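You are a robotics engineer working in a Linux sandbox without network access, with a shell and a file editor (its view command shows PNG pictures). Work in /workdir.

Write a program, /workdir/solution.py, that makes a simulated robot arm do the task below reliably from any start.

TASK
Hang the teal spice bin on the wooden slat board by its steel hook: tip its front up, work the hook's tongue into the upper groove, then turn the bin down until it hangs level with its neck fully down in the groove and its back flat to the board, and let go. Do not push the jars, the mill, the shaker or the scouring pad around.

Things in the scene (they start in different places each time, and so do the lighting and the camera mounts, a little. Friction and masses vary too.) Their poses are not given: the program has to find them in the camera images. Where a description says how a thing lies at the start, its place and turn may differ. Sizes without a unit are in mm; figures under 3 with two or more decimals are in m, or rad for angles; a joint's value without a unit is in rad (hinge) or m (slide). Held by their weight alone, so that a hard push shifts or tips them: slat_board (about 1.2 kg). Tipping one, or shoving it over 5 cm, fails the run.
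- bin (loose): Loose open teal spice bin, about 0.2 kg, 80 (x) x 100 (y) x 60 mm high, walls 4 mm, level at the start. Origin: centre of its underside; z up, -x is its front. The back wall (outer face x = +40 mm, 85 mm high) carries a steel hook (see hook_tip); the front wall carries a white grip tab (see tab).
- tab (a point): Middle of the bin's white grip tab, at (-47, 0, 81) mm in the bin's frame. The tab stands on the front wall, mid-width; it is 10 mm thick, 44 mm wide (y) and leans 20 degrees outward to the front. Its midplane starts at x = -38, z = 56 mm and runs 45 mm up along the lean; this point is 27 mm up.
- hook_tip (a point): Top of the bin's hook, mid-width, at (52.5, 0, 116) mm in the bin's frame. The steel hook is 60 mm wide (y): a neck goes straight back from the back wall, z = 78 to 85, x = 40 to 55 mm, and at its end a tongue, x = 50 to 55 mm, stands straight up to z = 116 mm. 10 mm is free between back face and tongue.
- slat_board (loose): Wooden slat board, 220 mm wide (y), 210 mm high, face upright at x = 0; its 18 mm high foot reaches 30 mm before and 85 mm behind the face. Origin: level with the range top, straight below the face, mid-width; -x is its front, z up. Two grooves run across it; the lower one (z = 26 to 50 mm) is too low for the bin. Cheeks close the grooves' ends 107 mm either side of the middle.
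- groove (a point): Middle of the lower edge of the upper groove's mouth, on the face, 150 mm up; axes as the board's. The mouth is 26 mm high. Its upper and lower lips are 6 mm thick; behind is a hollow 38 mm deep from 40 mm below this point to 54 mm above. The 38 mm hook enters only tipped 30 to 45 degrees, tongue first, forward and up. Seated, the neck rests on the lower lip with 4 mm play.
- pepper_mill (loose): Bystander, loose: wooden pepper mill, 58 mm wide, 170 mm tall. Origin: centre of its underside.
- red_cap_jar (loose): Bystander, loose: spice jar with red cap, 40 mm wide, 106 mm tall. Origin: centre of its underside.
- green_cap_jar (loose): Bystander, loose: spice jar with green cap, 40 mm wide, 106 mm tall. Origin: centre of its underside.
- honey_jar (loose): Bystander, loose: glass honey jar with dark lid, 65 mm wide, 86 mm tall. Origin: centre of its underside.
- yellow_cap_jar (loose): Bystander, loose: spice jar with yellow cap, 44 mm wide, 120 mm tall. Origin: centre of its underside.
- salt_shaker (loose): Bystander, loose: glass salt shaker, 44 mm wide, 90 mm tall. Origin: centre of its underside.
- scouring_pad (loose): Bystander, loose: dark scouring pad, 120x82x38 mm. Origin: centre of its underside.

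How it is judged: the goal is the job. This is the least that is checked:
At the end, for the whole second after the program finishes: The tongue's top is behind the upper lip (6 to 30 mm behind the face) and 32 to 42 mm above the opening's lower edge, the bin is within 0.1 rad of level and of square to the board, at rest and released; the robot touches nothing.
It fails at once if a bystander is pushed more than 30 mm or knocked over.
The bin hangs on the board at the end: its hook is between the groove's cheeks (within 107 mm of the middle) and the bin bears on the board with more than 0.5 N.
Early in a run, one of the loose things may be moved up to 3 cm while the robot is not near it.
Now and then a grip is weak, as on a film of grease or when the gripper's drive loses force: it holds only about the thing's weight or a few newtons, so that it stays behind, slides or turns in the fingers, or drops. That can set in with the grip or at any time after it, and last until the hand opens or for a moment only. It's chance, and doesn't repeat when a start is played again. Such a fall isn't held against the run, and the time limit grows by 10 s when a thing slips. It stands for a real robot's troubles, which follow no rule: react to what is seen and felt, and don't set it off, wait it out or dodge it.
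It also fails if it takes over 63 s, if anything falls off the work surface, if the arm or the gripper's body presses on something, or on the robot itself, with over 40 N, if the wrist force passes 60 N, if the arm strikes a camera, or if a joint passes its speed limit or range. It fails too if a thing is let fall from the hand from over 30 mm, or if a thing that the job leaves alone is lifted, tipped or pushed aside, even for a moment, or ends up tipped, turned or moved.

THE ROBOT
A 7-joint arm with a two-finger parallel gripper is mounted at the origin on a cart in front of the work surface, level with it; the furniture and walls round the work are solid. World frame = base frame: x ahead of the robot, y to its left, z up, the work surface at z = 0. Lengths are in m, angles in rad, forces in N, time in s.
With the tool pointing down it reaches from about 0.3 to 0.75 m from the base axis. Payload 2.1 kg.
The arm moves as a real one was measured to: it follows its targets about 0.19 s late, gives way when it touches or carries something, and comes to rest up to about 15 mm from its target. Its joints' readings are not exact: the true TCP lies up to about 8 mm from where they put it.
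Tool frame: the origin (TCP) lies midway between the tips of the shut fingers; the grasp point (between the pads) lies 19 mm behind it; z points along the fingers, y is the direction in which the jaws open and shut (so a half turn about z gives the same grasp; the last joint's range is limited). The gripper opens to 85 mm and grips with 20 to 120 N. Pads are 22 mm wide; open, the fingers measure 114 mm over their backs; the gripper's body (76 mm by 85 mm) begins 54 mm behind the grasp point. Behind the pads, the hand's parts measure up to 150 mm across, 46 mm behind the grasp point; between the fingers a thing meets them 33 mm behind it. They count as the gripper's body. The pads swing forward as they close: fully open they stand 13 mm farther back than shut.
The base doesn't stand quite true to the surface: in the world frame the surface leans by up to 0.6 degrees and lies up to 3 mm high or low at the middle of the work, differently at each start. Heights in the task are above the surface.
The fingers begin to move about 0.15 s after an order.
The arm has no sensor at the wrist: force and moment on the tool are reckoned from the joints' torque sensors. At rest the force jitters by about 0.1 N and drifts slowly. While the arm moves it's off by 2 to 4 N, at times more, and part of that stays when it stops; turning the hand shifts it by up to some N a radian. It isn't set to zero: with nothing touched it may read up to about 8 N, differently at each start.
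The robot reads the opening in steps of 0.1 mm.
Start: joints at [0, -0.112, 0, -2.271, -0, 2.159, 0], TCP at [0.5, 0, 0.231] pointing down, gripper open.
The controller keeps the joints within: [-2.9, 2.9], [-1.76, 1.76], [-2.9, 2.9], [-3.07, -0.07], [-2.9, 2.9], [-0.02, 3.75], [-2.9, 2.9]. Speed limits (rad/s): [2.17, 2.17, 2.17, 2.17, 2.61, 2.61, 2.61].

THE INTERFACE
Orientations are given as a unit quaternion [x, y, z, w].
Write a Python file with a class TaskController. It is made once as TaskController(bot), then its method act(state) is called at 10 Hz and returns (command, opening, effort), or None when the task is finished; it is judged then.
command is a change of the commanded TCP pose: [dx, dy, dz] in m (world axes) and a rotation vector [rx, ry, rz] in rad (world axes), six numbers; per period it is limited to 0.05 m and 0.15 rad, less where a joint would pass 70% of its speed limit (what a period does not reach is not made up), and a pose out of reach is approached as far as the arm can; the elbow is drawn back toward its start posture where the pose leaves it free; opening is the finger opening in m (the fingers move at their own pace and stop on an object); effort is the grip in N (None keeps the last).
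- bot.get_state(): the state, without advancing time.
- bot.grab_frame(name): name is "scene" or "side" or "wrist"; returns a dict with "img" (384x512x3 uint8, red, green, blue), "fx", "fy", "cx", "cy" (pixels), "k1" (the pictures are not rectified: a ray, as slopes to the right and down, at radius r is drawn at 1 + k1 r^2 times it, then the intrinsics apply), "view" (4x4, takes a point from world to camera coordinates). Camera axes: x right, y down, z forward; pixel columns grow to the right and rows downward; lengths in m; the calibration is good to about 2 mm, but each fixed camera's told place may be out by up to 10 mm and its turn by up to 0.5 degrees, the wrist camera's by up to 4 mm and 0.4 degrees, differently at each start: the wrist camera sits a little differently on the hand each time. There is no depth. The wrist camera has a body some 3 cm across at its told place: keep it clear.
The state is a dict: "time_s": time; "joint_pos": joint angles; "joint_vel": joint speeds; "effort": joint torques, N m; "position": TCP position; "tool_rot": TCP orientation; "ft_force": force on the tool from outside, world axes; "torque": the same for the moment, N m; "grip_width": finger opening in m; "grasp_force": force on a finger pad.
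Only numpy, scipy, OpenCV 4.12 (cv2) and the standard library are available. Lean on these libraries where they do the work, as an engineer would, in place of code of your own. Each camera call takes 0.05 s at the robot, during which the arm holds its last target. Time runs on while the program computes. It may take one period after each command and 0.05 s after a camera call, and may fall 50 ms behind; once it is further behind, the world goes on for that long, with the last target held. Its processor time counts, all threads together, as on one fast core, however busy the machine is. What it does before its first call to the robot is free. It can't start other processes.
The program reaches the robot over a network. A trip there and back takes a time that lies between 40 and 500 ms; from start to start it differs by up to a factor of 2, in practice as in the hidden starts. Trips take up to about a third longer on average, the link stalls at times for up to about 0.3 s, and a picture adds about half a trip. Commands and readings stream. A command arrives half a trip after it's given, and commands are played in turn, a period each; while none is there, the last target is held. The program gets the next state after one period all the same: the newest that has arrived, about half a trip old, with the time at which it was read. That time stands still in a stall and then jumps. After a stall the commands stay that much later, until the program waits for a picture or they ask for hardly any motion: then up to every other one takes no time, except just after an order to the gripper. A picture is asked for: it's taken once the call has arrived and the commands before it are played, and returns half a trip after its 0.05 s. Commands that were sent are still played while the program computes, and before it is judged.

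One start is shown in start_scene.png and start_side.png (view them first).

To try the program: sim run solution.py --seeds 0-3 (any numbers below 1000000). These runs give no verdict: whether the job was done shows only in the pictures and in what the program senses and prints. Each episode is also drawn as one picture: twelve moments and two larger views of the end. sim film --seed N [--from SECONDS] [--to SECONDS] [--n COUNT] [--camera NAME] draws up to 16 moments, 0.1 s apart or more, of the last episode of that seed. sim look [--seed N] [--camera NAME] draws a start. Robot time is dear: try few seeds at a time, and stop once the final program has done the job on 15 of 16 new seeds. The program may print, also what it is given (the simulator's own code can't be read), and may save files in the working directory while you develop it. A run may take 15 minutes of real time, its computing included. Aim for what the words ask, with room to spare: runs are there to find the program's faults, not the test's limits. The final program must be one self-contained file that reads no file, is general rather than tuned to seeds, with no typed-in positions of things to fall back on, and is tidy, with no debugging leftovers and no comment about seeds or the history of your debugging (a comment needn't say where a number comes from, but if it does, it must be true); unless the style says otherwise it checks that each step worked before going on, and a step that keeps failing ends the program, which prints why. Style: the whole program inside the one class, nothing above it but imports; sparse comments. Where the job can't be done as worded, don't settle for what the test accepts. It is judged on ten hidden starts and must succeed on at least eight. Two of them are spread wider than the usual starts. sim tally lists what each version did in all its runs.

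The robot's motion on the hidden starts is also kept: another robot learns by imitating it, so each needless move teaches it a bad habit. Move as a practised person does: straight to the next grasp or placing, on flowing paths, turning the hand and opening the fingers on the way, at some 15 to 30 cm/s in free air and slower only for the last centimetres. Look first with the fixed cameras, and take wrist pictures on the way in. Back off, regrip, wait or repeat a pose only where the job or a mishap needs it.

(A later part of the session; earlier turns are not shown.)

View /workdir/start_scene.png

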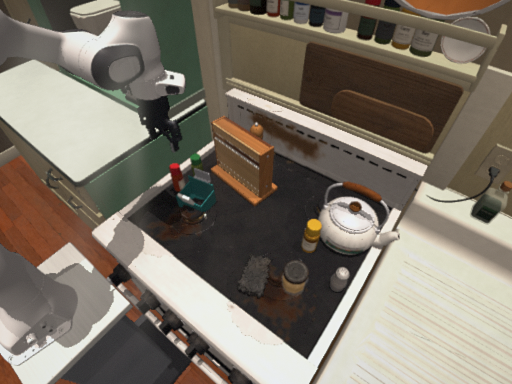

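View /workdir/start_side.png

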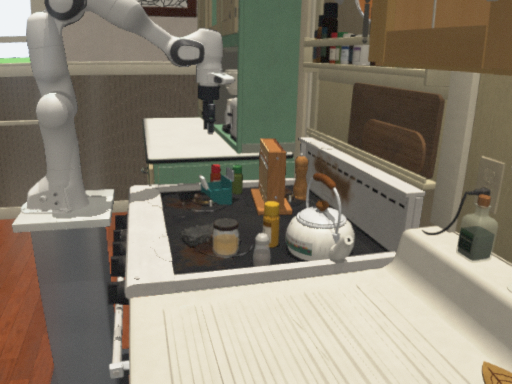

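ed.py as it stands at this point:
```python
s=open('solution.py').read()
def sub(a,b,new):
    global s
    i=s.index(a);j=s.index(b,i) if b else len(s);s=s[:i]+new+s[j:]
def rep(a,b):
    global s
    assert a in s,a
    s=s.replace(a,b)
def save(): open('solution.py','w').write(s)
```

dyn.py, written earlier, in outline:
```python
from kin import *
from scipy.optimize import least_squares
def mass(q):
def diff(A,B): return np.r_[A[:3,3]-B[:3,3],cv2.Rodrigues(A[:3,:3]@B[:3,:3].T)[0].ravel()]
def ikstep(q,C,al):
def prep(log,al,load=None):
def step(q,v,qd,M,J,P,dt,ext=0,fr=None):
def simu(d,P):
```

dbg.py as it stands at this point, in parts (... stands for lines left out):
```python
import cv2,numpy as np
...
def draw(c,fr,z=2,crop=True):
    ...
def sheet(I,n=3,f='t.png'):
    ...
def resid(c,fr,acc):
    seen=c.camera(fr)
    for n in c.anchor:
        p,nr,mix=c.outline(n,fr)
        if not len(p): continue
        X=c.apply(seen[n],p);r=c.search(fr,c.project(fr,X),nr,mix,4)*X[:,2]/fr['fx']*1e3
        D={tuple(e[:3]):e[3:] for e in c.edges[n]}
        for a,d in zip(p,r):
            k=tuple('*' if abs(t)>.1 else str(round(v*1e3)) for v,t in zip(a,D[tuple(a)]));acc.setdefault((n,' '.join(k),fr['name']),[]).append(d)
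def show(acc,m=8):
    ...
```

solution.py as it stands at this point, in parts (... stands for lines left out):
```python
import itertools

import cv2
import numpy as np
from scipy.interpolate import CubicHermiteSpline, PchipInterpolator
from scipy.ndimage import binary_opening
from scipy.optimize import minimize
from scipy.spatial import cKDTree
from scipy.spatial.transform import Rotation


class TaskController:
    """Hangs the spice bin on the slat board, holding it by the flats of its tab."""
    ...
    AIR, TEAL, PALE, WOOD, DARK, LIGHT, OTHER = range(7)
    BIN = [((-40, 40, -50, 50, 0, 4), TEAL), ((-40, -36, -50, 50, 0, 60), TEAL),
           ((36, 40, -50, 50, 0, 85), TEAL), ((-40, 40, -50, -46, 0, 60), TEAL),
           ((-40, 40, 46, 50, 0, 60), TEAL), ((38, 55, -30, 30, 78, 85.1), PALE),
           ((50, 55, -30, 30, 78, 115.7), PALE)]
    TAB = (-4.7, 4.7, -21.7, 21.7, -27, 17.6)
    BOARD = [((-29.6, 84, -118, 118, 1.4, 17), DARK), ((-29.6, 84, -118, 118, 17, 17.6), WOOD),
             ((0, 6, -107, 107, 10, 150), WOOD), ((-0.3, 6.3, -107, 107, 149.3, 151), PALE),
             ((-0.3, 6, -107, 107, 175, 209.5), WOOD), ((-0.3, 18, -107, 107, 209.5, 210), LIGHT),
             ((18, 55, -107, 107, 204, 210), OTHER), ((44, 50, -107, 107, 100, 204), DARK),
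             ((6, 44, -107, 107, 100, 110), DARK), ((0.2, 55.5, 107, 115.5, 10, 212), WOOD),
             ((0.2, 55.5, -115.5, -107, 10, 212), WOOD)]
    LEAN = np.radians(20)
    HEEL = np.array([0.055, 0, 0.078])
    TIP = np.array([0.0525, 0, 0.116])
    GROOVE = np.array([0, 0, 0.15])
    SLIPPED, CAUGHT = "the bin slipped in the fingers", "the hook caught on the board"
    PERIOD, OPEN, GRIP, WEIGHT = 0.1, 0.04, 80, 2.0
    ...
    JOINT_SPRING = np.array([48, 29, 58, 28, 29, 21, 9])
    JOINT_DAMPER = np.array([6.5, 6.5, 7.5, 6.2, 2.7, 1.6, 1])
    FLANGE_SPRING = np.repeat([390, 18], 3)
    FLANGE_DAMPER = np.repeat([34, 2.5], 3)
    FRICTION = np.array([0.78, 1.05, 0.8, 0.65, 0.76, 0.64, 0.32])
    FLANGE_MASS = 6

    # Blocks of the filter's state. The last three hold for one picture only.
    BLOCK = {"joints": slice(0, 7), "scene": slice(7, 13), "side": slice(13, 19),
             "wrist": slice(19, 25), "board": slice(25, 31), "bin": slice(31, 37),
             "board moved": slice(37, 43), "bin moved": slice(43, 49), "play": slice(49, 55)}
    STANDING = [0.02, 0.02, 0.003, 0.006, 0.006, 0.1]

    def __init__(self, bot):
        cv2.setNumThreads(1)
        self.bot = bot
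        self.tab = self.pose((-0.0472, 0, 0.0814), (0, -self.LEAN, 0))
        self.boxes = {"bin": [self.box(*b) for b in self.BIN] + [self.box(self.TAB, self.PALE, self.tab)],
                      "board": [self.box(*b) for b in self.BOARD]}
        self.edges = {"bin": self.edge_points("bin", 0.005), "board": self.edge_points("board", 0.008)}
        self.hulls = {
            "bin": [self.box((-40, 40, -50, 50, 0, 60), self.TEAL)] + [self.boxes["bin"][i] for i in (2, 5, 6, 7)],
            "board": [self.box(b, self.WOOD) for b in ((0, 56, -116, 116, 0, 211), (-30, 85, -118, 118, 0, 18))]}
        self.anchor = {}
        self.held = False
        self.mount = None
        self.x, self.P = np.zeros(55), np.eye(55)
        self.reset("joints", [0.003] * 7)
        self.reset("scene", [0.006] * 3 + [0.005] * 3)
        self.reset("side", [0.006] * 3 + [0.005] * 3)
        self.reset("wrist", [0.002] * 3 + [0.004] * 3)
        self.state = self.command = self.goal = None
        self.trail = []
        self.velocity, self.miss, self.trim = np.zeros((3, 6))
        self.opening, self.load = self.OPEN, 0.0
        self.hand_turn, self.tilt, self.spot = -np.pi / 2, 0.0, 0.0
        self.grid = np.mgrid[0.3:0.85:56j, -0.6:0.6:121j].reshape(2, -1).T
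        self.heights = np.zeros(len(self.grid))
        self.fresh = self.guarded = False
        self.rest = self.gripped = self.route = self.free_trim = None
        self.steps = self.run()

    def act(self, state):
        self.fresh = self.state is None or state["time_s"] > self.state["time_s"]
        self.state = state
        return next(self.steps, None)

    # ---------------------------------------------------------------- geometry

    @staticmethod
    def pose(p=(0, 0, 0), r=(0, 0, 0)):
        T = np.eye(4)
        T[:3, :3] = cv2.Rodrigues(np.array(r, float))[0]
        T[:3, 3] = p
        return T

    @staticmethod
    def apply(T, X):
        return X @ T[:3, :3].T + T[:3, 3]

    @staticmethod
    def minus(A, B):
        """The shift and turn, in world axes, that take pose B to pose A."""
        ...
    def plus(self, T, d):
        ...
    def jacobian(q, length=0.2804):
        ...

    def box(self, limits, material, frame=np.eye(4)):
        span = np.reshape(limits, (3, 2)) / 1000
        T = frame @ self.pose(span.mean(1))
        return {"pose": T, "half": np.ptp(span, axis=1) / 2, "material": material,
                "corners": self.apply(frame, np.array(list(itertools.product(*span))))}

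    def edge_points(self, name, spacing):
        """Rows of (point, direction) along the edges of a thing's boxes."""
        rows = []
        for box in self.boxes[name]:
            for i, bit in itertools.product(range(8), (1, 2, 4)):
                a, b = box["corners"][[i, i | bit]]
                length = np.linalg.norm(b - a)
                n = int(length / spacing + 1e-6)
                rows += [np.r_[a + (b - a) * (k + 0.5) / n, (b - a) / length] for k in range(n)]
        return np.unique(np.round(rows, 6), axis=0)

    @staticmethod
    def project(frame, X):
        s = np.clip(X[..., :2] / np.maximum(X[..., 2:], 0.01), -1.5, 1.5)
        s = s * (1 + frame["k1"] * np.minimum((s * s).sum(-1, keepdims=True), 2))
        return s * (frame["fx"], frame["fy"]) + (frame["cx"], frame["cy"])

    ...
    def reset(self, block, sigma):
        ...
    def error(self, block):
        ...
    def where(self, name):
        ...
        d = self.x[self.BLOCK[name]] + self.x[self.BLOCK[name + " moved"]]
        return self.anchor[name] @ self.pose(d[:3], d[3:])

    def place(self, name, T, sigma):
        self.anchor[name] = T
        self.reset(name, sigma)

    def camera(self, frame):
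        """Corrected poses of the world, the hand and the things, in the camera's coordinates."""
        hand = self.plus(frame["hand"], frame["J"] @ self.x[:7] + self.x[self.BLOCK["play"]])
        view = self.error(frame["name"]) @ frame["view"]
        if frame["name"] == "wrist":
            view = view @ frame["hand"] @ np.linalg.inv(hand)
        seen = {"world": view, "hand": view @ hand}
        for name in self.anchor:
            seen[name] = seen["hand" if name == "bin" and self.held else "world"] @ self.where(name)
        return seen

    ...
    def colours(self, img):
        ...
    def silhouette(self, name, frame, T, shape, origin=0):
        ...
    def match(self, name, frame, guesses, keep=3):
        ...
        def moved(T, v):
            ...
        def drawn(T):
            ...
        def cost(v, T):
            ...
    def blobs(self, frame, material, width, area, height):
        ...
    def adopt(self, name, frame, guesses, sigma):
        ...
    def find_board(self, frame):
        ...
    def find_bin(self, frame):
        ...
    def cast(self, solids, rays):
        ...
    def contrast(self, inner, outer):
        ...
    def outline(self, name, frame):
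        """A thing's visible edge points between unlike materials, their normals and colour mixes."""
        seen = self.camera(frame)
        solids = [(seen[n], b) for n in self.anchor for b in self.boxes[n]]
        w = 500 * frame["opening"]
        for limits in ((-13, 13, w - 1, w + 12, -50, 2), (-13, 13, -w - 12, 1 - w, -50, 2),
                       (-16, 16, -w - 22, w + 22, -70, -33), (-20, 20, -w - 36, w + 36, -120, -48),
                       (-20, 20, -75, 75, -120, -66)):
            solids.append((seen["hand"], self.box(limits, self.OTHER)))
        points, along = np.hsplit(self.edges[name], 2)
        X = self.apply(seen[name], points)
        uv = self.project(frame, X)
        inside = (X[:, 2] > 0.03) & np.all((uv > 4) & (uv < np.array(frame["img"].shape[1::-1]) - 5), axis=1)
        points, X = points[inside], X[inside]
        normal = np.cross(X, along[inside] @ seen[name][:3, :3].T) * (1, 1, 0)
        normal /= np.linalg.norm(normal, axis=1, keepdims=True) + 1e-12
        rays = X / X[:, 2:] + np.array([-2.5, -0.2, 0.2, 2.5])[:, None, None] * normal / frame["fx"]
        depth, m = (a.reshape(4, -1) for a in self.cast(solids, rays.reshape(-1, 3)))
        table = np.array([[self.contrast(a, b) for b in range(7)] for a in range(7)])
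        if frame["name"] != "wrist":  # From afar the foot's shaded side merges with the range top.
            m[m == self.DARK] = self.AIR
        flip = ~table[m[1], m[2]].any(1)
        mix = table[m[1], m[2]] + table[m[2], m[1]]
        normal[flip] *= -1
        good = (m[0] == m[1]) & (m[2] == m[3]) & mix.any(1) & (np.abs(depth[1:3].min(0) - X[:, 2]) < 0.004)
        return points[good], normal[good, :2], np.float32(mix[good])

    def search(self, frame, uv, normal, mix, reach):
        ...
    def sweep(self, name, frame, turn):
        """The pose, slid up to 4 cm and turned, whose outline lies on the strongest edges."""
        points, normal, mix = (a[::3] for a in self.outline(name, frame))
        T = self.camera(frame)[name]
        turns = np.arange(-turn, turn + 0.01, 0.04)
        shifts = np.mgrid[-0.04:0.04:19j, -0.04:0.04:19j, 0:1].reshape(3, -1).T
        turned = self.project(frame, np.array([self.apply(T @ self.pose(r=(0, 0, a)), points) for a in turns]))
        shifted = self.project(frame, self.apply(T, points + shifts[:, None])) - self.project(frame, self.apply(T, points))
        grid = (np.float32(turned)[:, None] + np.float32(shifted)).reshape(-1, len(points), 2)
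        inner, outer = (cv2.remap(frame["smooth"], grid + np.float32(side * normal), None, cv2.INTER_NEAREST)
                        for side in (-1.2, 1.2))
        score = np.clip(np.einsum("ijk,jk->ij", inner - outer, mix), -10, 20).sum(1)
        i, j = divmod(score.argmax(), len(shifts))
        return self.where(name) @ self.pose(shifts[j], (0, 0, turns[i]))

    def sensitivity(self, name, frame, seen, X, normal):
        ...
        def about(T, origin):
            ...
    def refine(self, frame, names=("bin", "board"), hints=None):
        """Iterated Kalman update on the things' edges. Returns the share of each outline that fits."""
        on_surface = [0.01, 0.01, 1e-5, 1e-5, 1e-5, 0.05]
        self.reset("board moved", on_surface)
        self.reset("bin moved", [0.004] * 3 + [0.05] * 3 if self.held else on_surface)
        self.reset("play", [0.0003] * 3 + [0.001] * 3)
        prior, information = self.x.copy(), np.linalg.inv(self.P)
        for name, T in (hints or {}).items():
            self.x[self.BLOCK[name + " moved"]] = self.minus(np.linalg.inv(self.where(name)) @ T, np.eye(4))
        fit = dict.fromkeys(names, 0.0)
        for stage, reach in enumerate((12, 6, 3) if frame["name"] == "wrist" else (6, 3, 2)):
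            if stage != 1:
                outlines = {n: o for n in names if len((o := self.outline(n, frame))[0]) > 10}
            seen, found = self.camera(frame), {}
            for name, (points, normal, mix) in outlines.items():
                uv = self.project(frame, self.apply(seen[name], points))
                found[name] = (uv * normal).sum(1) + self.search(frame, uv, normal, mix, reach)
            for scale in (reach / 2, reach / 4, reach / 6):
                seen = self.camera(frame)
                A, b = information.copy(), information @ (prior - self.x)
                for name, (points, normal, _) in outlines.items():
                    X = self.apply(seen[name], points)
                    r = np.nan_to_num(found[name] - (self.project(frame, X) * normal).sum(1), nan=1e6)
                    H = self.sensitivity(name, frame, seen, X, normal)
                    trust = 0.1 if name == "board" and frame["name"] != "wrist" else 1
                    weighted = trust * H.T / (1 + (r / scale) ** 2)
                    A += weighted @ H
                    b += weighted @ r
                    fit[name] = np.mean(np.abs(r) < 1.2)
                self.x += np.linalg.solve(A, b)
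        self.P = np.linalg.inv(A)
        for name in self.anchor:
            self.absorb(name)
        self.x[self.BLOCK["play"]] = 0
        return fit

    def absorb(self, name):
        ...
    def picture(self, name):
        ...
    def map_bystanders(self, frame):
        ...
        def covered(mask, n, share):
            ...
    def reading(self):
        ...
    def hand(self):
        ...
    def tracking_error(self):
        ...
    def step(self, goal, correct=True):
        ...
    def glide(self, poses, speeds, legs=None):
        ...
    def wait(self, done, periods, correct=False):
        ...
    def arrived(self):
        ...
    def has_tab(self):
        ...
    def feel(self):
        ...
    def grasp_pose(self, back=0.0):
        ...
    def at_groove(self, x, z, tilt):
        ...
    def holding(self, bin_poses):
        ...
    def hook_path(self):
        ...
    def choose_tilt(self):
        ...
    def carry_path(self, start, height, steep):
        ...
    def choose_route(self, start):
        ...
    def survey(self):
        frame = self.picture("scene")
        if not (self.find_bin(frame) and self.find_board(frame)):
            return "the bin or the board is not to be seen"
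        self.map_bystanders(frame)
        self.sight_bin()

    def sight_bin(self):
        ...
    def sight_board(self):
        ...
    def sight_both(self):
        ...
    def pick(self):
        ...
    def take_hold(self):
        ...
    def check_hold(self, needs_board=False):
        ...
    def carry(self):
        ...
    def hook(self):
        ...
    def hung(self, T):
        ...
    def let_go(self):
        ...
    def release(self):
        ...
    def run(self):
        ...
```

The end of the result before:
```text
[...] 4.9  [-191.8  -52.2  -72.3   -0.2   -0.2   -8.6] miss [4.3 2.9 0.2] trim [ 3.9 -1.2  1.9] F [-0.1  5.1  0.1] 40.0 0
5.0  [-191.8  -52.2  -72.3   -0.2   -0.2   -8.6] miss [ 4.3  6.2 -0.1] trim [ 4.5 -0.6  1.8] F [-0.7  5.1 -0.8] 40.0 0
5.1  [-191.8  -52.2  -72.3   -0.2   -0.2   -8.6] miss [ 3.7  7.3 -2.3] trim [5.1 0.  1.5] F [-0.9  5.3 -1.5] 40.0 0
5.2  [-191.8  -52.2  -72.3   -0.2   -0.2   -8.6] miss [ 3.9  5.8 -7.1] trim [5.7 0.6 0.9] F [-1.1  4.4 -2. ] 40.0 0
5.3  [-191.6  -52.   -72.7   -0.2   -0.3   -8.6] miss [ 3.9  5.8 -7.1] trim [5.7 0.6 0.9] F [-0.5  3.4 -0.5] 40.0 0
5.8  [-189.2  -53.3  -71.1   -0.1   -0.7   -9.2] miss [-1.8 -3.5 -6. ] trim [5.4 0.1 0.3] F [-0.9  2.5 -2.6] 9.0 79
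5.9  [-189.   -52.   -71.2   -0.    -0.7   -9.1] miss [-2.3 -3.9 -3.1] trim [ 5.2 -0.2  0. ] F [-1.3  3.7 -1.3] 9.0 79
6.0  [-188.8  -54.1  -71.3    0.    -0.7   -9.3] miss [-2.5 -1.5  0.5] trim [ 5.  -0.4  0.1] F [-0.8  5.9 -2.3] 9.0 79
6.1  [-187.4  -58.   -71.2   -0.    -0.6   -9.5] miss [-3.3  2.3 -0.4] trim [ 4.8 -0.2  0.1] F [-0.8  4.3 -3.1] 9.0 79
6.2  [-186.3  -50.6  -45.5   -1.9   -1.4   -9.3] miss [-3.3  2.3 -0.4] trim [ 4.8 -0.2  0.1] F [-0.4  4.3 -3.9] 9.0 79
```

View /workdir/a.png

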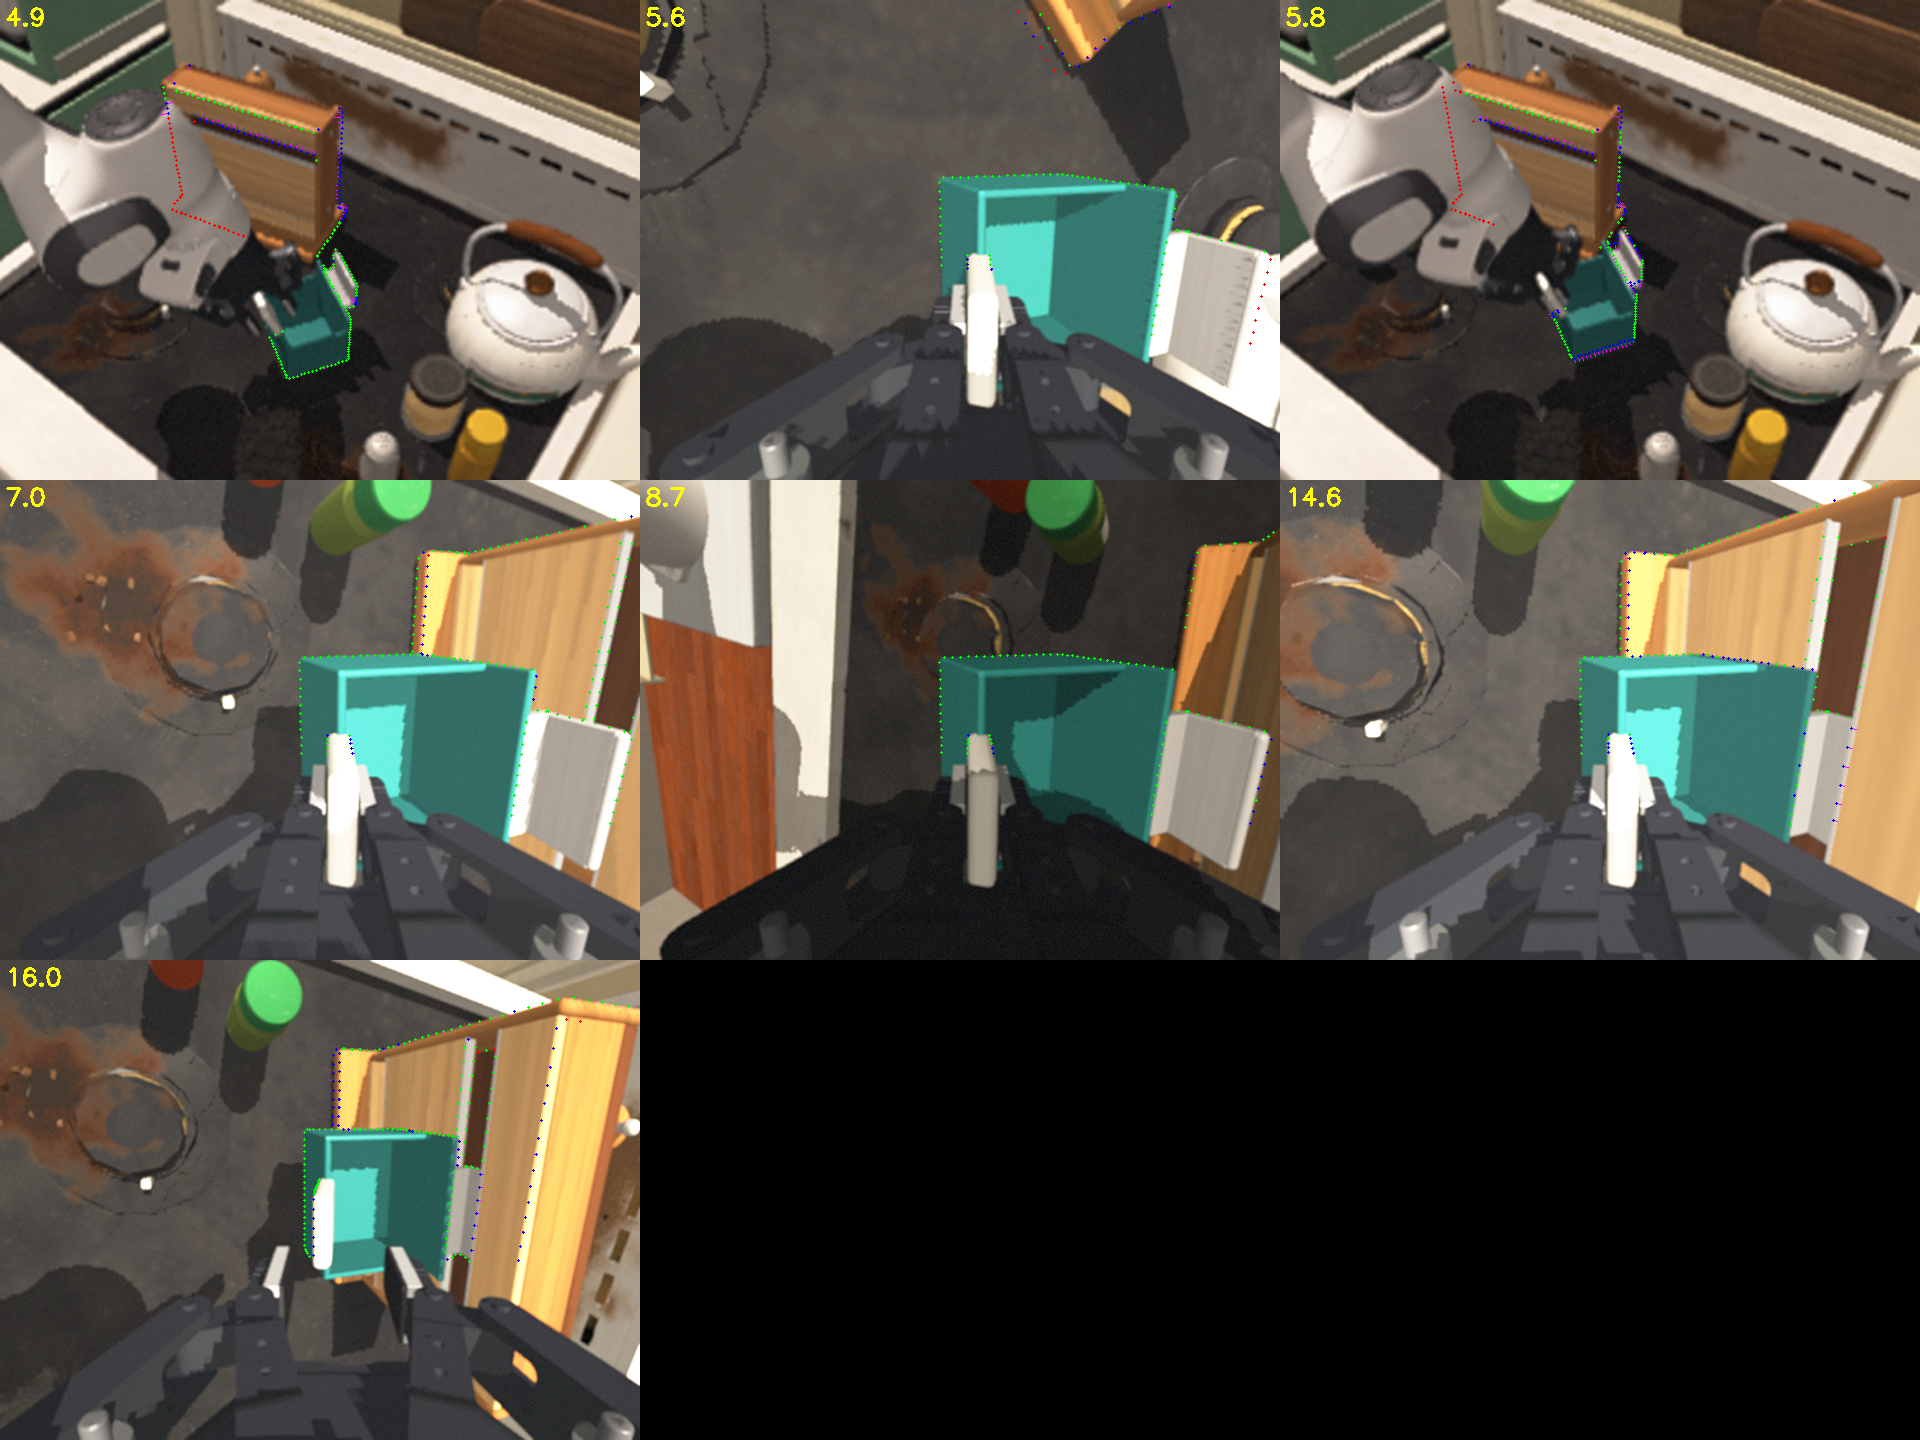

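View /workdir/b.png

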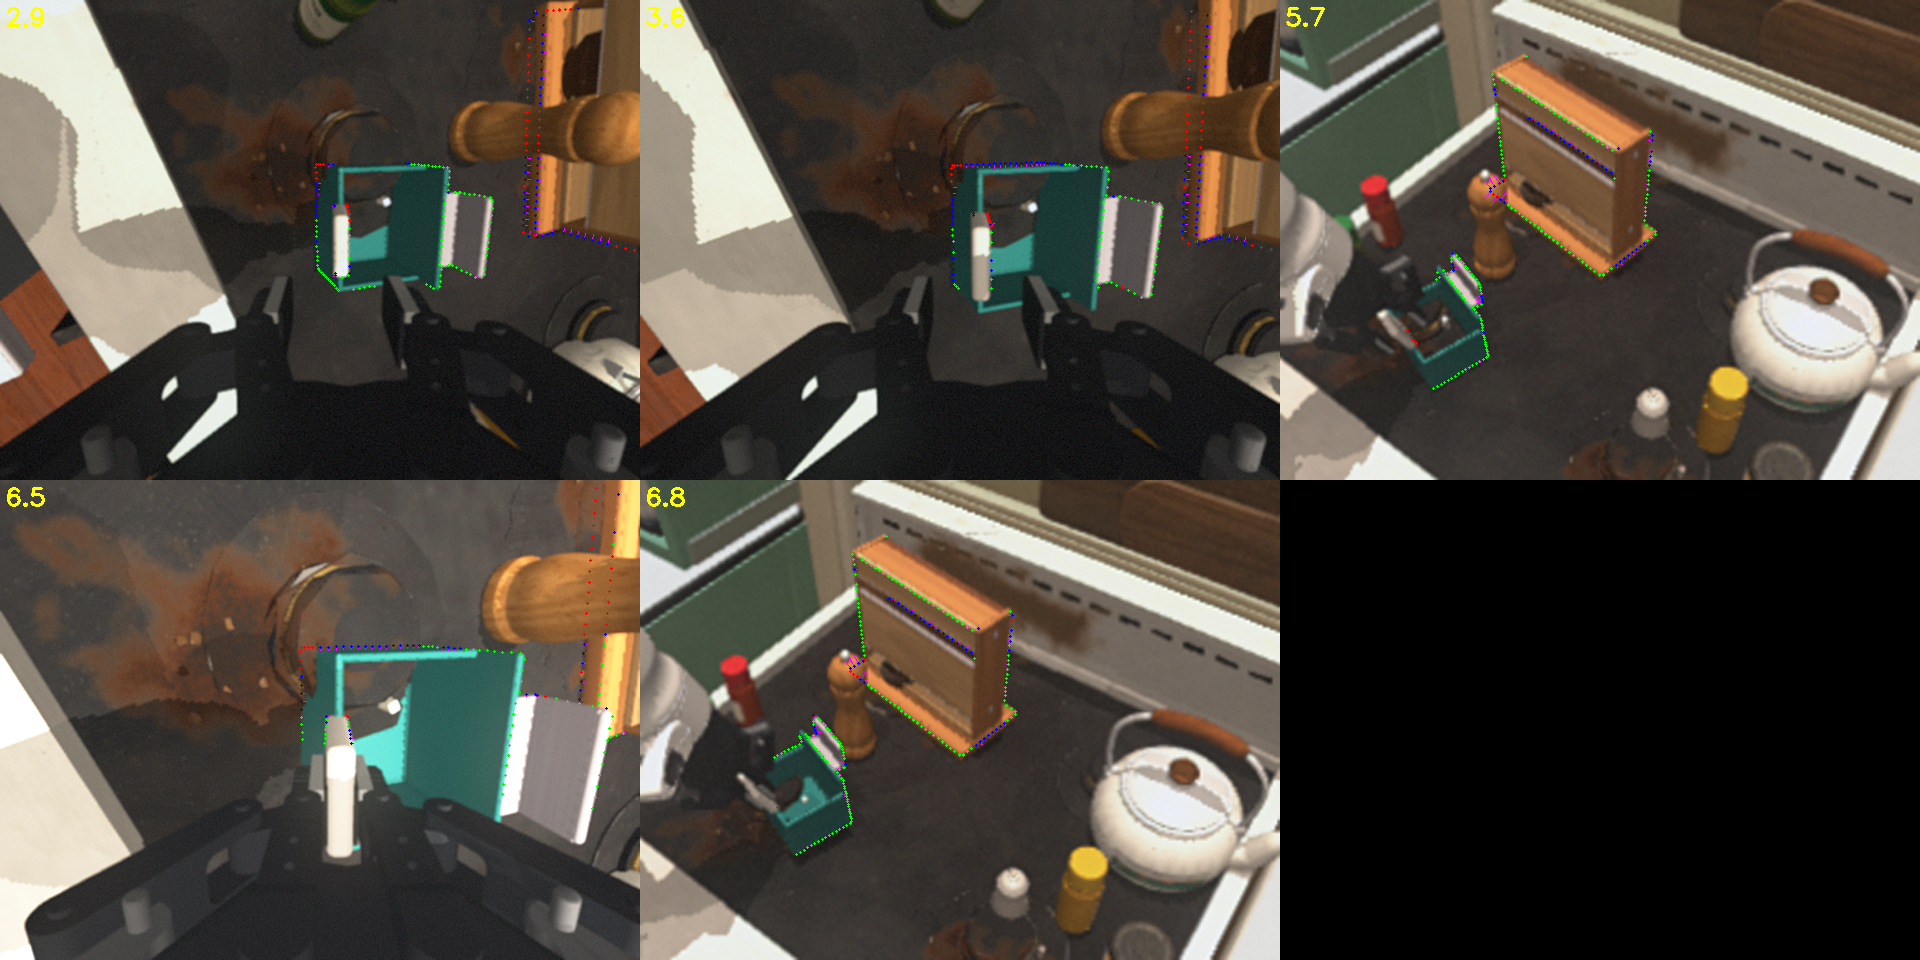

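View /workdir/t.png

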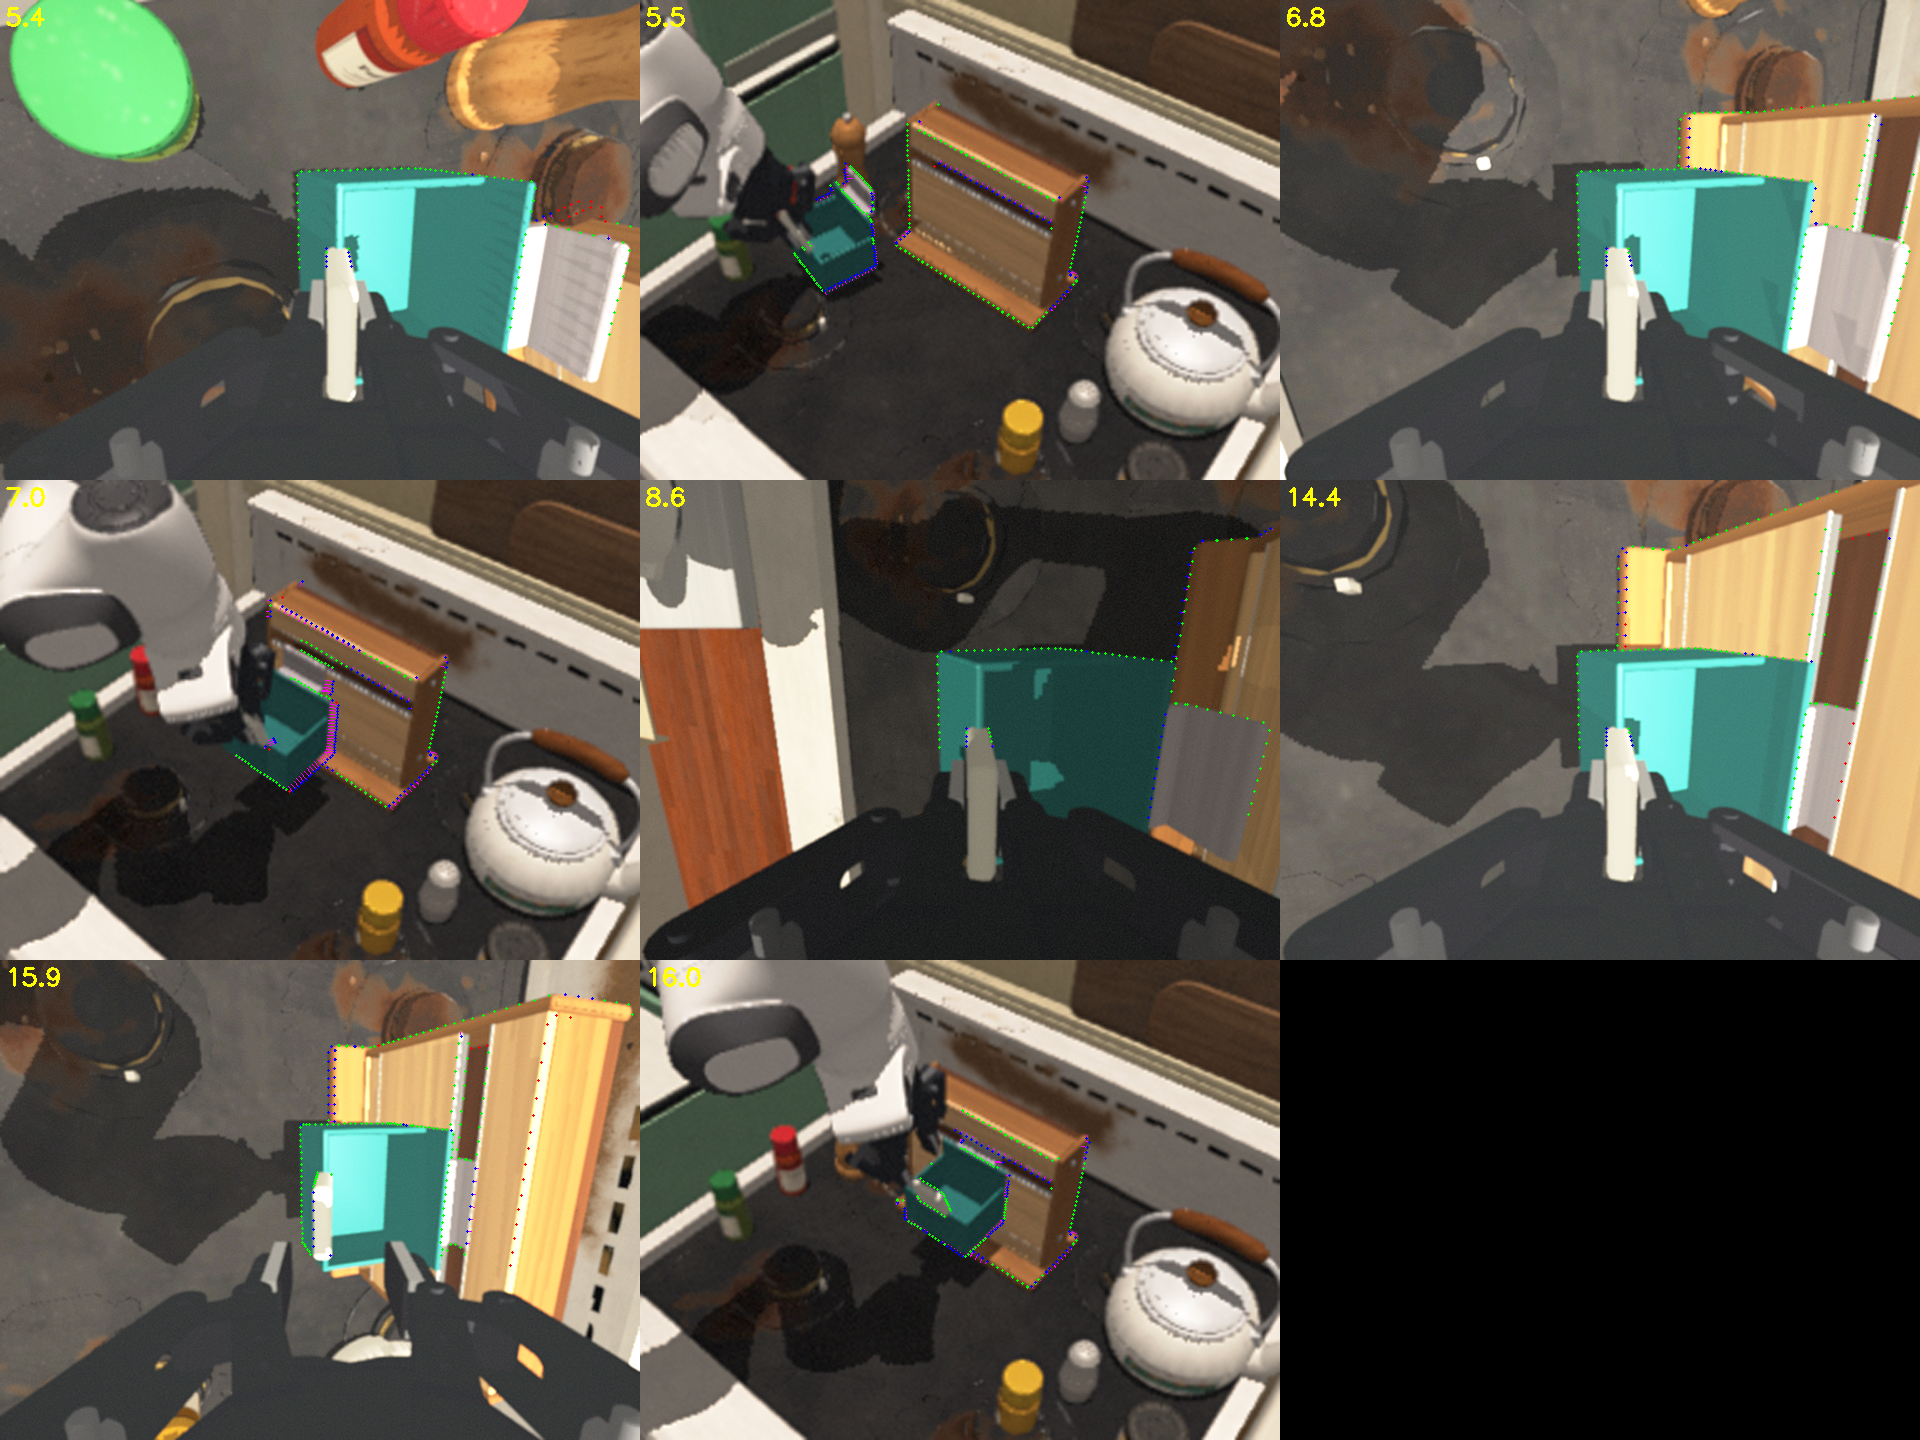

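```bash
cd /workdir; python3 - <<'E'
from ed import *
sub("    def edge_points(","    @staticmethod\n    def project",'''    def edge_points(self, name, spacing):
        """Rows of (point, direction, edge number) along the edges of a thing's boxes."""
        rows = []
        for number, (box, i, bit) in enumerate(itertools.product(self.boxes[name], range(8), (1, 2, 4))):
            a, b = box["corners"][[i, i | bit]]
            length = np.linalg.norm(b - a)
            n = int(length / spacing + 1e-6)
            rows += [np.r_[a + (b - a) * (k + 0.5) / n, (b - a) / length, number] for k in range(n)]
        rows = np.round(rows, 6)
        return rows[np.unique(rows[:, :3], axis=0, return_index=True)[1]]

''')
rep("points, along = np.hsplit(self.edges[name], 2)\n        X = self.apply(seen[name], points)","X = self.apply(seen[name], self.edges[name][:, :3])")
rep("points, X = points[inside], X[inside]","rows, X = self.edges[name][inside], X[inside]")
rep("along[inside] @","rows[:, 3:6] @")
rep("return points[good], normal[good, :2], np.float32(mix[good])","return rows[good, :3], normal[good, :2], np.float32(mix[good]), rows[good, 6]")
rep("their normals and colour mixes","with normals, colour mixes and edge numbers")
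rep("points, normal, mix = (a[::3]","points, normal, mix, _ = (a[::3]")
rep("for name, (points, normal, mix) in","for name, (points, normal, mix, _) in")
rep("for name, (points, normal, _) in","for name, (points, normal, _, edge) in")
sub("                    trust =","                    A += w",'''                    weight = 4 / (1 + (r / scale) ** 2)

                    # The points of one edge share a bias, which is larger on the board's rounded parts.
                    rounded = (name == "board") & (np.abs(points[:, 2] - 0.163) > 0.02)
                    bias = self.BB[frame["name"] != "wrist" and name == "board"] ** 2 + (np.where(rounded, self.BB[2], 0.0002) * frame["fx"] / X[:, 2]) ** 2
                    _, first = np.unique(edge, return_index=True)
                    groups = (edge == edge[first, None]) * weight
                    weighted = H.T * weight - (groups @ H).T / (groups.sum(1) + 1 / bias[first]) @ groups
''')
rep("    STANDING =","    BB=[.25,.6,.0008]\n    STANDING =")
rep("[0.003] * 7","[0.005] * 7")
rep("""        self.map_bystanders(frame)
        self.sight_bin()
""","""        self.share_surface()
        self.map_bystanders(frame)
        self.sight_bin()
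""")
rep("    def camera(self",'''    def share_surface(self):
        """Tells the filter that the bin and the board stand on the same plane."""
        def gap(x):
            self.x = x
            return (np.linalg.inv(self.where("board")) @ self.where("bin"))[2, [0, 1, 3]]

        x = self.x
        H = approx_fprime(x, gap, 1e-6)
        gain = self.P @ H.T @ np.linalg.inv(H @ self.P @ H.T + np.diag([0.001, 0.001, 0.0002]) ** 2)
        self.x, self.P = x - gain @ gap(x), self.P - gain @ H @ self.P

    def camera(self''')
rep("import minimize","import approx_fprime, minimize")
rep("STANDING = [0.02, 0.02, 0.003, 0.006, 0.006, 0.1]","STANDING = [0.02, 0.02, 0.003, 0.008, 0.008, 0.1]")
rep('''        self.x[self.BLOCK["play"]] = 0
''','''        self.lastplay=self.x[49:].copy()
        self.x[self.BLOCK["play"]] = 0
''')
save()
d=open('dbg.py').read().replace("p,nr,mix=","p,nr,mix,_=").replace("e[3:] for","e[3:6] for").replace("str(round(v*1e3))","str(round(v*1e3,1))");open('dbg.py','w').write(d)
E
cat > replay.py <<'E'
import sys,pickle,glob
from solution import *
from dbg import *
def heel(c,f):
    s=c.camera(f);B=np.linalg.inv(s['board'])@s['bin'];return np.r_[((c.apply(B,c.HEEL)-c.GROOVE)*1e3)[[0,2]],np.degrees(c.minus(B,np.eye(4))[4])]
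def replay(n,acc=None,side=True,fs=1,board_early=False):
    log,F,ev,hts=pickle.load(open(n,'rb'));c=TaskController(None)
    for f in F:
        f['smooth']=cv2.GaussianBlur(np.float32(f['img']),(0,0),.6);f['colours']=c.colours(f['img'])
        if f['name']=='wrist': f['fx']*=fs;f['fy']*=fs
    W=[f for f in F if f['name']=='wrist'];Hd=[f for f in W if f['snap'][2]]
    if len(Hd)<4 or len(W)>len(Hd)+4: return
    def use(f): c.picture=lambda n:f
    c.find_bin(F[0]);c.find_board(F[0]);c.share_surface()
    for f in W[:3]: use(f);c.sight_bin()
    use([f for f in F if f['name']=='scene'][1]);c.sight_board();c.rest=c.where('bin');c.state=[l for l in log if l['held']][0]['st'];c.take_hold();pl=[]
    c.refine(Hd[0],['bin'])
    for f in Hd[1:-1]+[f for f in F if f['name']=='side' and side and f['snap'][2]]:
        c.refine(f);pl.append(c.lastplay if hasattr(c,'lastplay') else np.zeros(6))
        if acc is not None: resid(c,f,acc)
    a=heel(c,Hd[-1]);t=heel(c,Hd[-2]);c.refine(Hd[-1]);b=heel(c,Hd[-1])
    if acc is not None: resid(c,Hd[-1],acc)
    c.state=Hd[-1]['st'];c.place("bin", c.hand() @ c.where("bin"), [0.003] * 3 + [0.04] * 3);c.held=False;c.refine(W[-1])
    if acc is not None: resid(c,W[-1],acc)
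    return t,a,b,heel(c,W[-1]),c.x[:7]*1e3,np.abs(pl).max(0)*1e3
if __name__=='__main__':
    acc={}
    for kw in [dict(acc=acc)]+[eval(a) for a in sys.argv[1:]]:
        print({k:v for k,v in kw.items() if k!='acc'})
        for n in sorted(glob.glob('d/r*.pk')):
            r=replay(n,**kw)
            if r: print(n,*r)
    show(acc,20)
E
OMP_NUM_THREADS=1 python3 replay.py "dict(side=0)" "dict(fs=1.005)" "dict(fs=.995)"
cat > fit2.py <<'E'
from dyn import *
import glob
from multiprocessing import Pool
P1=np.load('P.npy')
def fit(n):
    log=[(l['st'],l['cmd']) for l in pickle.load(open(n,'rb'))[0]];d=prep(log,.05)
    k=[i for i,l in enumerate(pickle.load(open(n,'rb'))[0]) if l['held']][0]-3;d=prep(log[:k],.05)
    idx=list(range(14,28))+[39]
    def PP(X): P=np.tile(P1,(len(X),1));P[:,idx]+=X*SC[idx];return P
    f=lambda x:np.r_[simu(d,PP(x[None])).ravel(),x*3]
    def jac(x):
        R=simu(d,PP(np.vstack([x,x+.01*np.eye(15)]))).reshape(16,-1);return np.vstack([((R[1:]-R[0])/.01).T,np.eye(15)*3])
    r=least_squares(f,np.zeros(15),jac,max_nfev=20,loss='soft_l1');P=PP(r.x[None])
    return n,P[0,14:21],P[0,21:28],P[0,39].round(3),simu(d,P)[0].std(0)[:3]
for r in Pool(4).map(fit,sorted(glob.glob('d/r*.pk'))):print(*r)
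E
OMP_NUM_THREADS=1 python3 fit2.py; python3 -c "
import pickle,numpy as np
np.set_printoptions(precision=1,suppress=True,linewidth=200)
for l in pickle.load(open('d/r56666.pk','rb'))[0][22:]: print(round(l['st']['time_s'],2),l['goal'][:3,3]*1e3,(l['cmd']-l['goal'])[:3,3]*1e3,l['st']['position']*1e3,l['st']['joint_vel']*100)"
```

```text
{}
d/r55703.pk [-37.9 -23.7  43.9] [14.7 -0.8  0. ] [14.5 -1.3 -0. ] [11.8 -0.6 -2.7] [-1.6  2.5  0.6  0.3  3.6 -5.8 -7.3] [0.1 0.1 0.1 0.1 0.2 0.1]
d/r56021.pk [-33.3 -21.4  43.5] [13.9 -0.3 -0.6] [12.8 -0.1 -0.7] [12.8 -1.2 -2.1] [  1.    4.   -4.3  -1.    1.9 -12.2  -0.6] [0.2 0.2 0.2 0.2 0.5 0. ]
d/r56821.pk [-40.6 -24.   43.4] [13.6 -2.  -0.1] [12.9 -1.2 -0.2] [12.6 -1.3 -2.5] [-0.5  4.4 -1.7 -1.5  5.8 -6.  -5.1] [0.1 0.1 0.1 0.3 0.2 0.3]
d/r56902.pk [-36.4 -24.   44.2] [14.8 -0.3  0.3] [14.3 -0.2  0.2] [11.5  0.5 -3. ] [ 1.4 -0.4  0.8 -8.1  6.9 -1.9  0.5] [0.1 0.2 0.1 0.2 0.2 0.3]
{'side': 0}
d/r55703.pk [-37.9 -23.7  43.9] [14.7 -0.8  0. ] [14.5 -1.3 -0. ] [11.8 -0.6 -2.7] [-1.6  2.5  0.6  0.3  3.6 -5.8 -7.3] [0.1 0.1 0.1 0.1 0.2 0.1]
d/r56021.pk [-33.7 -21.3  43.5] [13.8 -0.2 -0.6] [13.  -0.3 -0.8] [12.8 -1.2 -2.2] [ -2.    4.   -5.2   0.3   1.6 -12.4  -0.5] [0.2 0.2 0.2 0.2 0.5 0. ]
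d/r56821.pk [-40.6 -24.   43.4] [13.6 -2.  -0.1] [12.9 -1.2 -0.2] [12.6 -1.3 -2.5] [-0.5  4.4 -1.7 -1.5  5.8 -6.  -5.1] [0.1 0.1 0.1 0.3 0.2 0.3]
d/r56902.pk [-36.4 -24.   44.2] [14.8 -0.3  0.3] [14.3 -0.2  0.2] [11.5  0.5 -3. ] [ 1.4 -0.4  0.8 -8.1  6.9 -1.9  0.5] [0.1 0.2 0.1 0.2 0.2 0.3]
{'fs': 1.005}
d/r55703.pk [-37.9 -23.8  43.8] [15.1 -0.8  0. ] [14.8 -1.4 -0. ] [12.2 -1.1 -2.7] [-1.5  2.8  0.5  1.3  3.2 -5.7 -7.3] [0.1 0.1 0.1 0.1 0.2 0.1]
d/r56021.pk [-33.3 -21.4  43.5] [14.3 -0.3 -0.6] [13.3 -0.4 -0.7] [13.3 -1.8 -2.1] [  0.9   3.7  -5.   -0.6   1.6 -12.3  -0.6] [0.1 0.2 0.2 0.2 0.5 0.1]
d/r56821.pk [-40.4 -24.1  43.4] [13.9 -2.  -0.1] [13.2 -1.4 -0.2] [13.1 -1.8 -2.6] [-0.2  4.4 -1.9 -1.2  5.6 -5.5 -5.2] [0.1 0.1 0.1 0.2 0.2 0.2]
d/r56902.pk [-36.3 -24.   44.2] [15.2 -0.3  0.3] [14.6 -0.3  0.2] [11.9  0.  -3. ] [ 1.2 -0.3  0.6 -7.6  6.3 -1.3  0.5] [0.1 0.2 0.1 0.2 0.2 0.3]
{'fs': 0.995}
d/r55703.pk [-38.  -23.6  43.9] [14.3 -0.7  0. ] [14.1 -1.  -0. ] [11.3 -0.1 -2.7] [-1.6  2.3  0.6 -0.5  3.9 -5.9 -7.2] [0.1 0.1 0.1 0.1 0.2 0.1]
d/r56021.pk [-33.2 -21.5  43.5] [13.5 -0.3 -0.6] [12.8 -0.3 -0.7] [12.5 -1.  -2.1] [  0.5   4.3  -3.6  -1.3   2.4 -12.4  -0.4] [0.2 0.1 0.2 0.2 0.5 0. ]
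d/r56821.pk [-40.8 -23.8  43.5] [13.2 -1.9 -0. ] [12.5 -1.  -0.2] [12.1 -0.7 -2.5] [-0.8  4.3 -1.4 -2.1  6.1 -6.5 -5. ] [0.1 0.1 0.1 0.3 0.2 0.3]
d/r56902.pk [-36.7 -23.9  44.2] [14.2 -0.2  0.3] [13.9 -0.   0.3] [10.9  1.1 -3. ] [ 1.5 -0.7  1.  -8.5  7.5 -2.3  0.4] [0.1 0.2 0.1 0.2 0.2 0.3]
('bin', '* 21.7 *', 'wrist') 139 139 [-0.35, -0.11, 0.18]
('bin', '* 30.0 78.0', 'wrist') 32 32 [-0.3, -0.13, -0.09]
('bin', '* 50.0 0.0', 'wrist') 246 246 [-0.1, 0.08, 0.21]
('bin', '-40.0 * 0.0', 'wrist') 217 217 [-0.18, -0.1, -0.03]
('bin', '-57.6 * 96.3', 'wrist') 28 28 [-0.72, -0.41, -0.25]
('bin', '38.0 * 85.1', 'wrist') 166 166 [0.13, 0.25, 0.49]
('bin', '40.0 * 85.0', 'wrist') 51 51 [-0.42, -0.25, -0.17]
('bin', '40.0 50.0 *', 'wrist') 269 269 [-0.42, -0.19, -0.01]
('bin', '55.0 * 115.7', 'wrist') 61 61 [-0.17, -0.04, 0.04]
('bin', '55.0 30.0 *', 'wrist') 91 90 [0.01, 0.1, 0.18]
('board', '* 118.0 17.0', 'wrist') 61 61 [0.19, 0.52, 0.88]
('board', '* 118.0 17.6', 'wrist') 65 65 [0.11, 0.48, 0.85]
('board', '-0.3 * 149.3', 'wrist') 113 113 [-0.4, -0.22, -0.08]
('board', '-0.3 * 175.0', 'wrist') 140 134 [-0.01, 0.24, 1.7]
('board', '-0.3 * 209.5', 'wrist') 64 33 [0.75, 0.91, 1.15]
('board', '-29.6 * 1.4', 'wrist') 135 135 [-1.57, -1.2, -1.03]
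('board', '-29.6 * 17.0', 'side') 27 16 [-1.31, 3.16, 4.51]
('board', '-29.6 * 17.0', 'wrist') 133 103 [0.66, 1.07, 1.43]
('board', '-29.6 * 17.6', 'side') 27 16 [-0.74, 3.42, 5.32]
('board', '-29.6 * 17.6', 'wrist') 46 46 [0.74, 0.99, 1.45]
('board', '0.2 115.5 *', 'wrist') 191 185 [-0.56, -0.32, -0.06]
('board', '44.0 107.0 *', 'wrist') 25 16 [-0.64, -0.55, -0.34]
('board', '6.3 * 151.0', 'wrist') 125 125 [0.04, 0.2, 0.38]
d/r55703.pk [0.948 0.94  1.113 0.782 0.844 0.692 0.372] [ 0.239  0.915  0.272 -0.661 -0.382 -0.238  0.148] 0.141 [0.621 0.664 0.518]
d/r56021.pk [0.984 0.92  1.066 0.683 0.8   0.648 0.35 ] [ 0.219  0.893  0.303 -0.6   -0.366 -0.166  0.139] 0.142 [0.519 0.412 0.33 ]
d/r56666.pk [0.249 0.963 0.839 0.764 2.604 0.478 0.186] [ 0.252  0.72   0.056 -0.801  1.819 -0.518  0.126] 0.215 [22.606 13.671  4.566]
d/r56821.pk [0.669 0.975 0.915 0.708 0.766 0.758 0.333] [ 0.482  0.975  0.076 -0.56  -0.292 -0.39   0.101] 0.144 [0.793 0.185 0.329]
d/r56902.pk [0.746 0.994 0.778 0.808 0.741 0.748 0.355] [ 0.464  1.067  0.209 -0.635 -0.313 -0.359  0.166] 0.141 [0.618 0.293 0.354]
3.02 [ 390.8 -125.1  148.1] [ 15.7  -4.  -18.7] [ 381.8 -121.4  166.2] [ 0.  15.2 -0.1  0.1  0.6 10.8  0.1]
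3.11 [ 397.7 -126.9  132.8] [ 19.1  -4.4 -19.1] [ 381.8 -121.4  163.6] [ 0.   7.5  0.  -0.1  0.2  5.   0.1]
3.23 [ 403.  -128.4  120.5] [ 17.   -4.5 -12. ] [ 383.  -122.   161.3] [-0.1 21.4 -0.1 -0.1  0.  27.6 -0. ]
3.32 [ 406.9 -129.5  110.2] [ 14.4  -6.5 -11.1] [ 385.8 -123.3  155.4] [ 0.1 49.2  0.9  4.2  0.  48.5 -1.2]
3.67 [ 409.2 -130.3  103.1] [12.2 -4.9 -6.1] [ 409.5 -126.5  110.6] [-0.7 44.1  0.  15.8 -0.1 19.2 -2.3]
3.77 [ 411.  -130.9   97.1] [10.9 -4.9 -6.1] [ 412.1 -126.6  104.8] [-0.6 17.2  0.1  8.7  0.   4.8 -1.1]
3.87 [ 413.2 -131.7   90.8] [11.3 -5.2 -7.6] [ 414.1 -127.7  103.4] [-15.1  10.4  12.1   1.   -9.   18.2  -0.1]
3.97 [ 415.5 -132.4   84.4] [11.3 -5.1 -7.8] [ 415.4 -130.4  101.5] [-28.   14.   22.4   0.1 -14.5  21.5  10.1]
3.97 [ 417.6 -133.1   78.2] [11.2 -5.1 -7.1] [ 415.4 -130.4  101.5] [-28.   14.   22.4   0.1 -14.5  21.5  10.1]
3.97 [ 419.5 -133.8   72.7] [10.7 -5.  -5.9] [ 415.4 -130.4  101.5] [-28.   14.   22.4   0.1 -14.5  21.5  10.1]
4.27 [ 421.1 -134.3   68.3] [10.6 -4.2 -4.1] [ 416.1 -134.1   87.4] [-34.4  21.3  26.5   0.9 -21.2  16.7  14.6]
4.37 [ 422.1 -134.7   65.3] [10.2 -3.6 -1.7] [ 415.5 -134.8   82.8] [-34.7  13.7  30.5   2.9 -17.8   9.2  12.2]
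4.47 [ 422.5 -134.8   64.2] [ 9.2 -3.6  1.3] [ 417.  -133.9   80.2] [-101.4   10.9   96.4    3.7  -45.3    9.8   38.4]
4.57 [ 422.5 -134.8   64.2] [ 8.3 -2.7  2.1] [ 418.2 -133.7   77.8] [-138.2    9.2  130.     3.1  -34.6    7.9   27.6]
4.67 [ 422.5 -134.8   64.2] [ 8.7 -1.9  1.8] [ 418.2 -135.3   75.3] [-149.6    7.6  143.6    2.1   -4.5    7.5    2.2]
4.78 [ 422.5 -134.8   64.2] [ 9.5 -1.2  2.2] [ 418.  -137.    72.9] [-148.5    5.8  147.     2.1   -0.1    6.8    0.3]
4.86 [ 422.5 -134.8   64.2] [10.  -0.5  2.6] [ 418.5 -137.5   71.8] [-121.5    4.2  118.2    1.2   -0.1    7.    -0.3]
4.97 [ 422.5 -134.8   64.2] [10.5  0.4  2.7] [ 418.6 -140.9   71.7] [  5.9   4.  -26.6   2.  -59.5   4.2  30.3]
5.08 [ 422.5 -134.8   64.2] [11.3  2.4  2.4] [ 419.6 -142.1   72.5] [  67.2    3.8  -98.4    4.4 -117.4    0.9   82.8]
5.17 [ 422.5 -134.8   64.2] [11.8  2.5  1.5] [ 420.8 -141.1   73.1] [  52.7    5.   -77.1    6.3 -123.     0.    97.9]
5.27 [ 422.5 -134.8   64.2] [7.8 0.3 2.6] [ 422.4 -136.4   72.9] [ -29.7    3.8   11.9    7.2 -117.     0.1   94.9]
5.84 [ 422.4 -134.2   67.1] [ 7.8 -2.   6.9] [ 426.5 -131.7   72. ] [ 18.5   0.3 -11.2   0.5   4.3  -0.9  -1.5]
5.93 [ 422.2 -132.7   74.2] [ 8.1 -0.4  9.1] [ 426.9 -130.6   71.9] [ 3.7  0.1 -4.1 -0.2  0.1 -0.1  0.1]
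6.03 [ 422.  -131.3   83.9] [ 7.6 -1.2  9.8] [ 427.  -132.3   71.9] [ 44.3   0.9 -35.9  -2.9  78.5  -0.1 -62.4]
6.14 [ 421.9 -130.6   94.3] [ 6.6 -3.  10.2] [ 427.8 -136.2   72. ] [ 99.6   0.1 -82.4  -2.3  84.1  -0.4 -72.9]
6.23 [ 421.9 -130.6   94.3] [ 6.6 -3.  10.2] [ 428.8 -136.2   72.2] [ 124.    -2.3 -108.1   -3.2   57.4   -0.2  -47. ]
```

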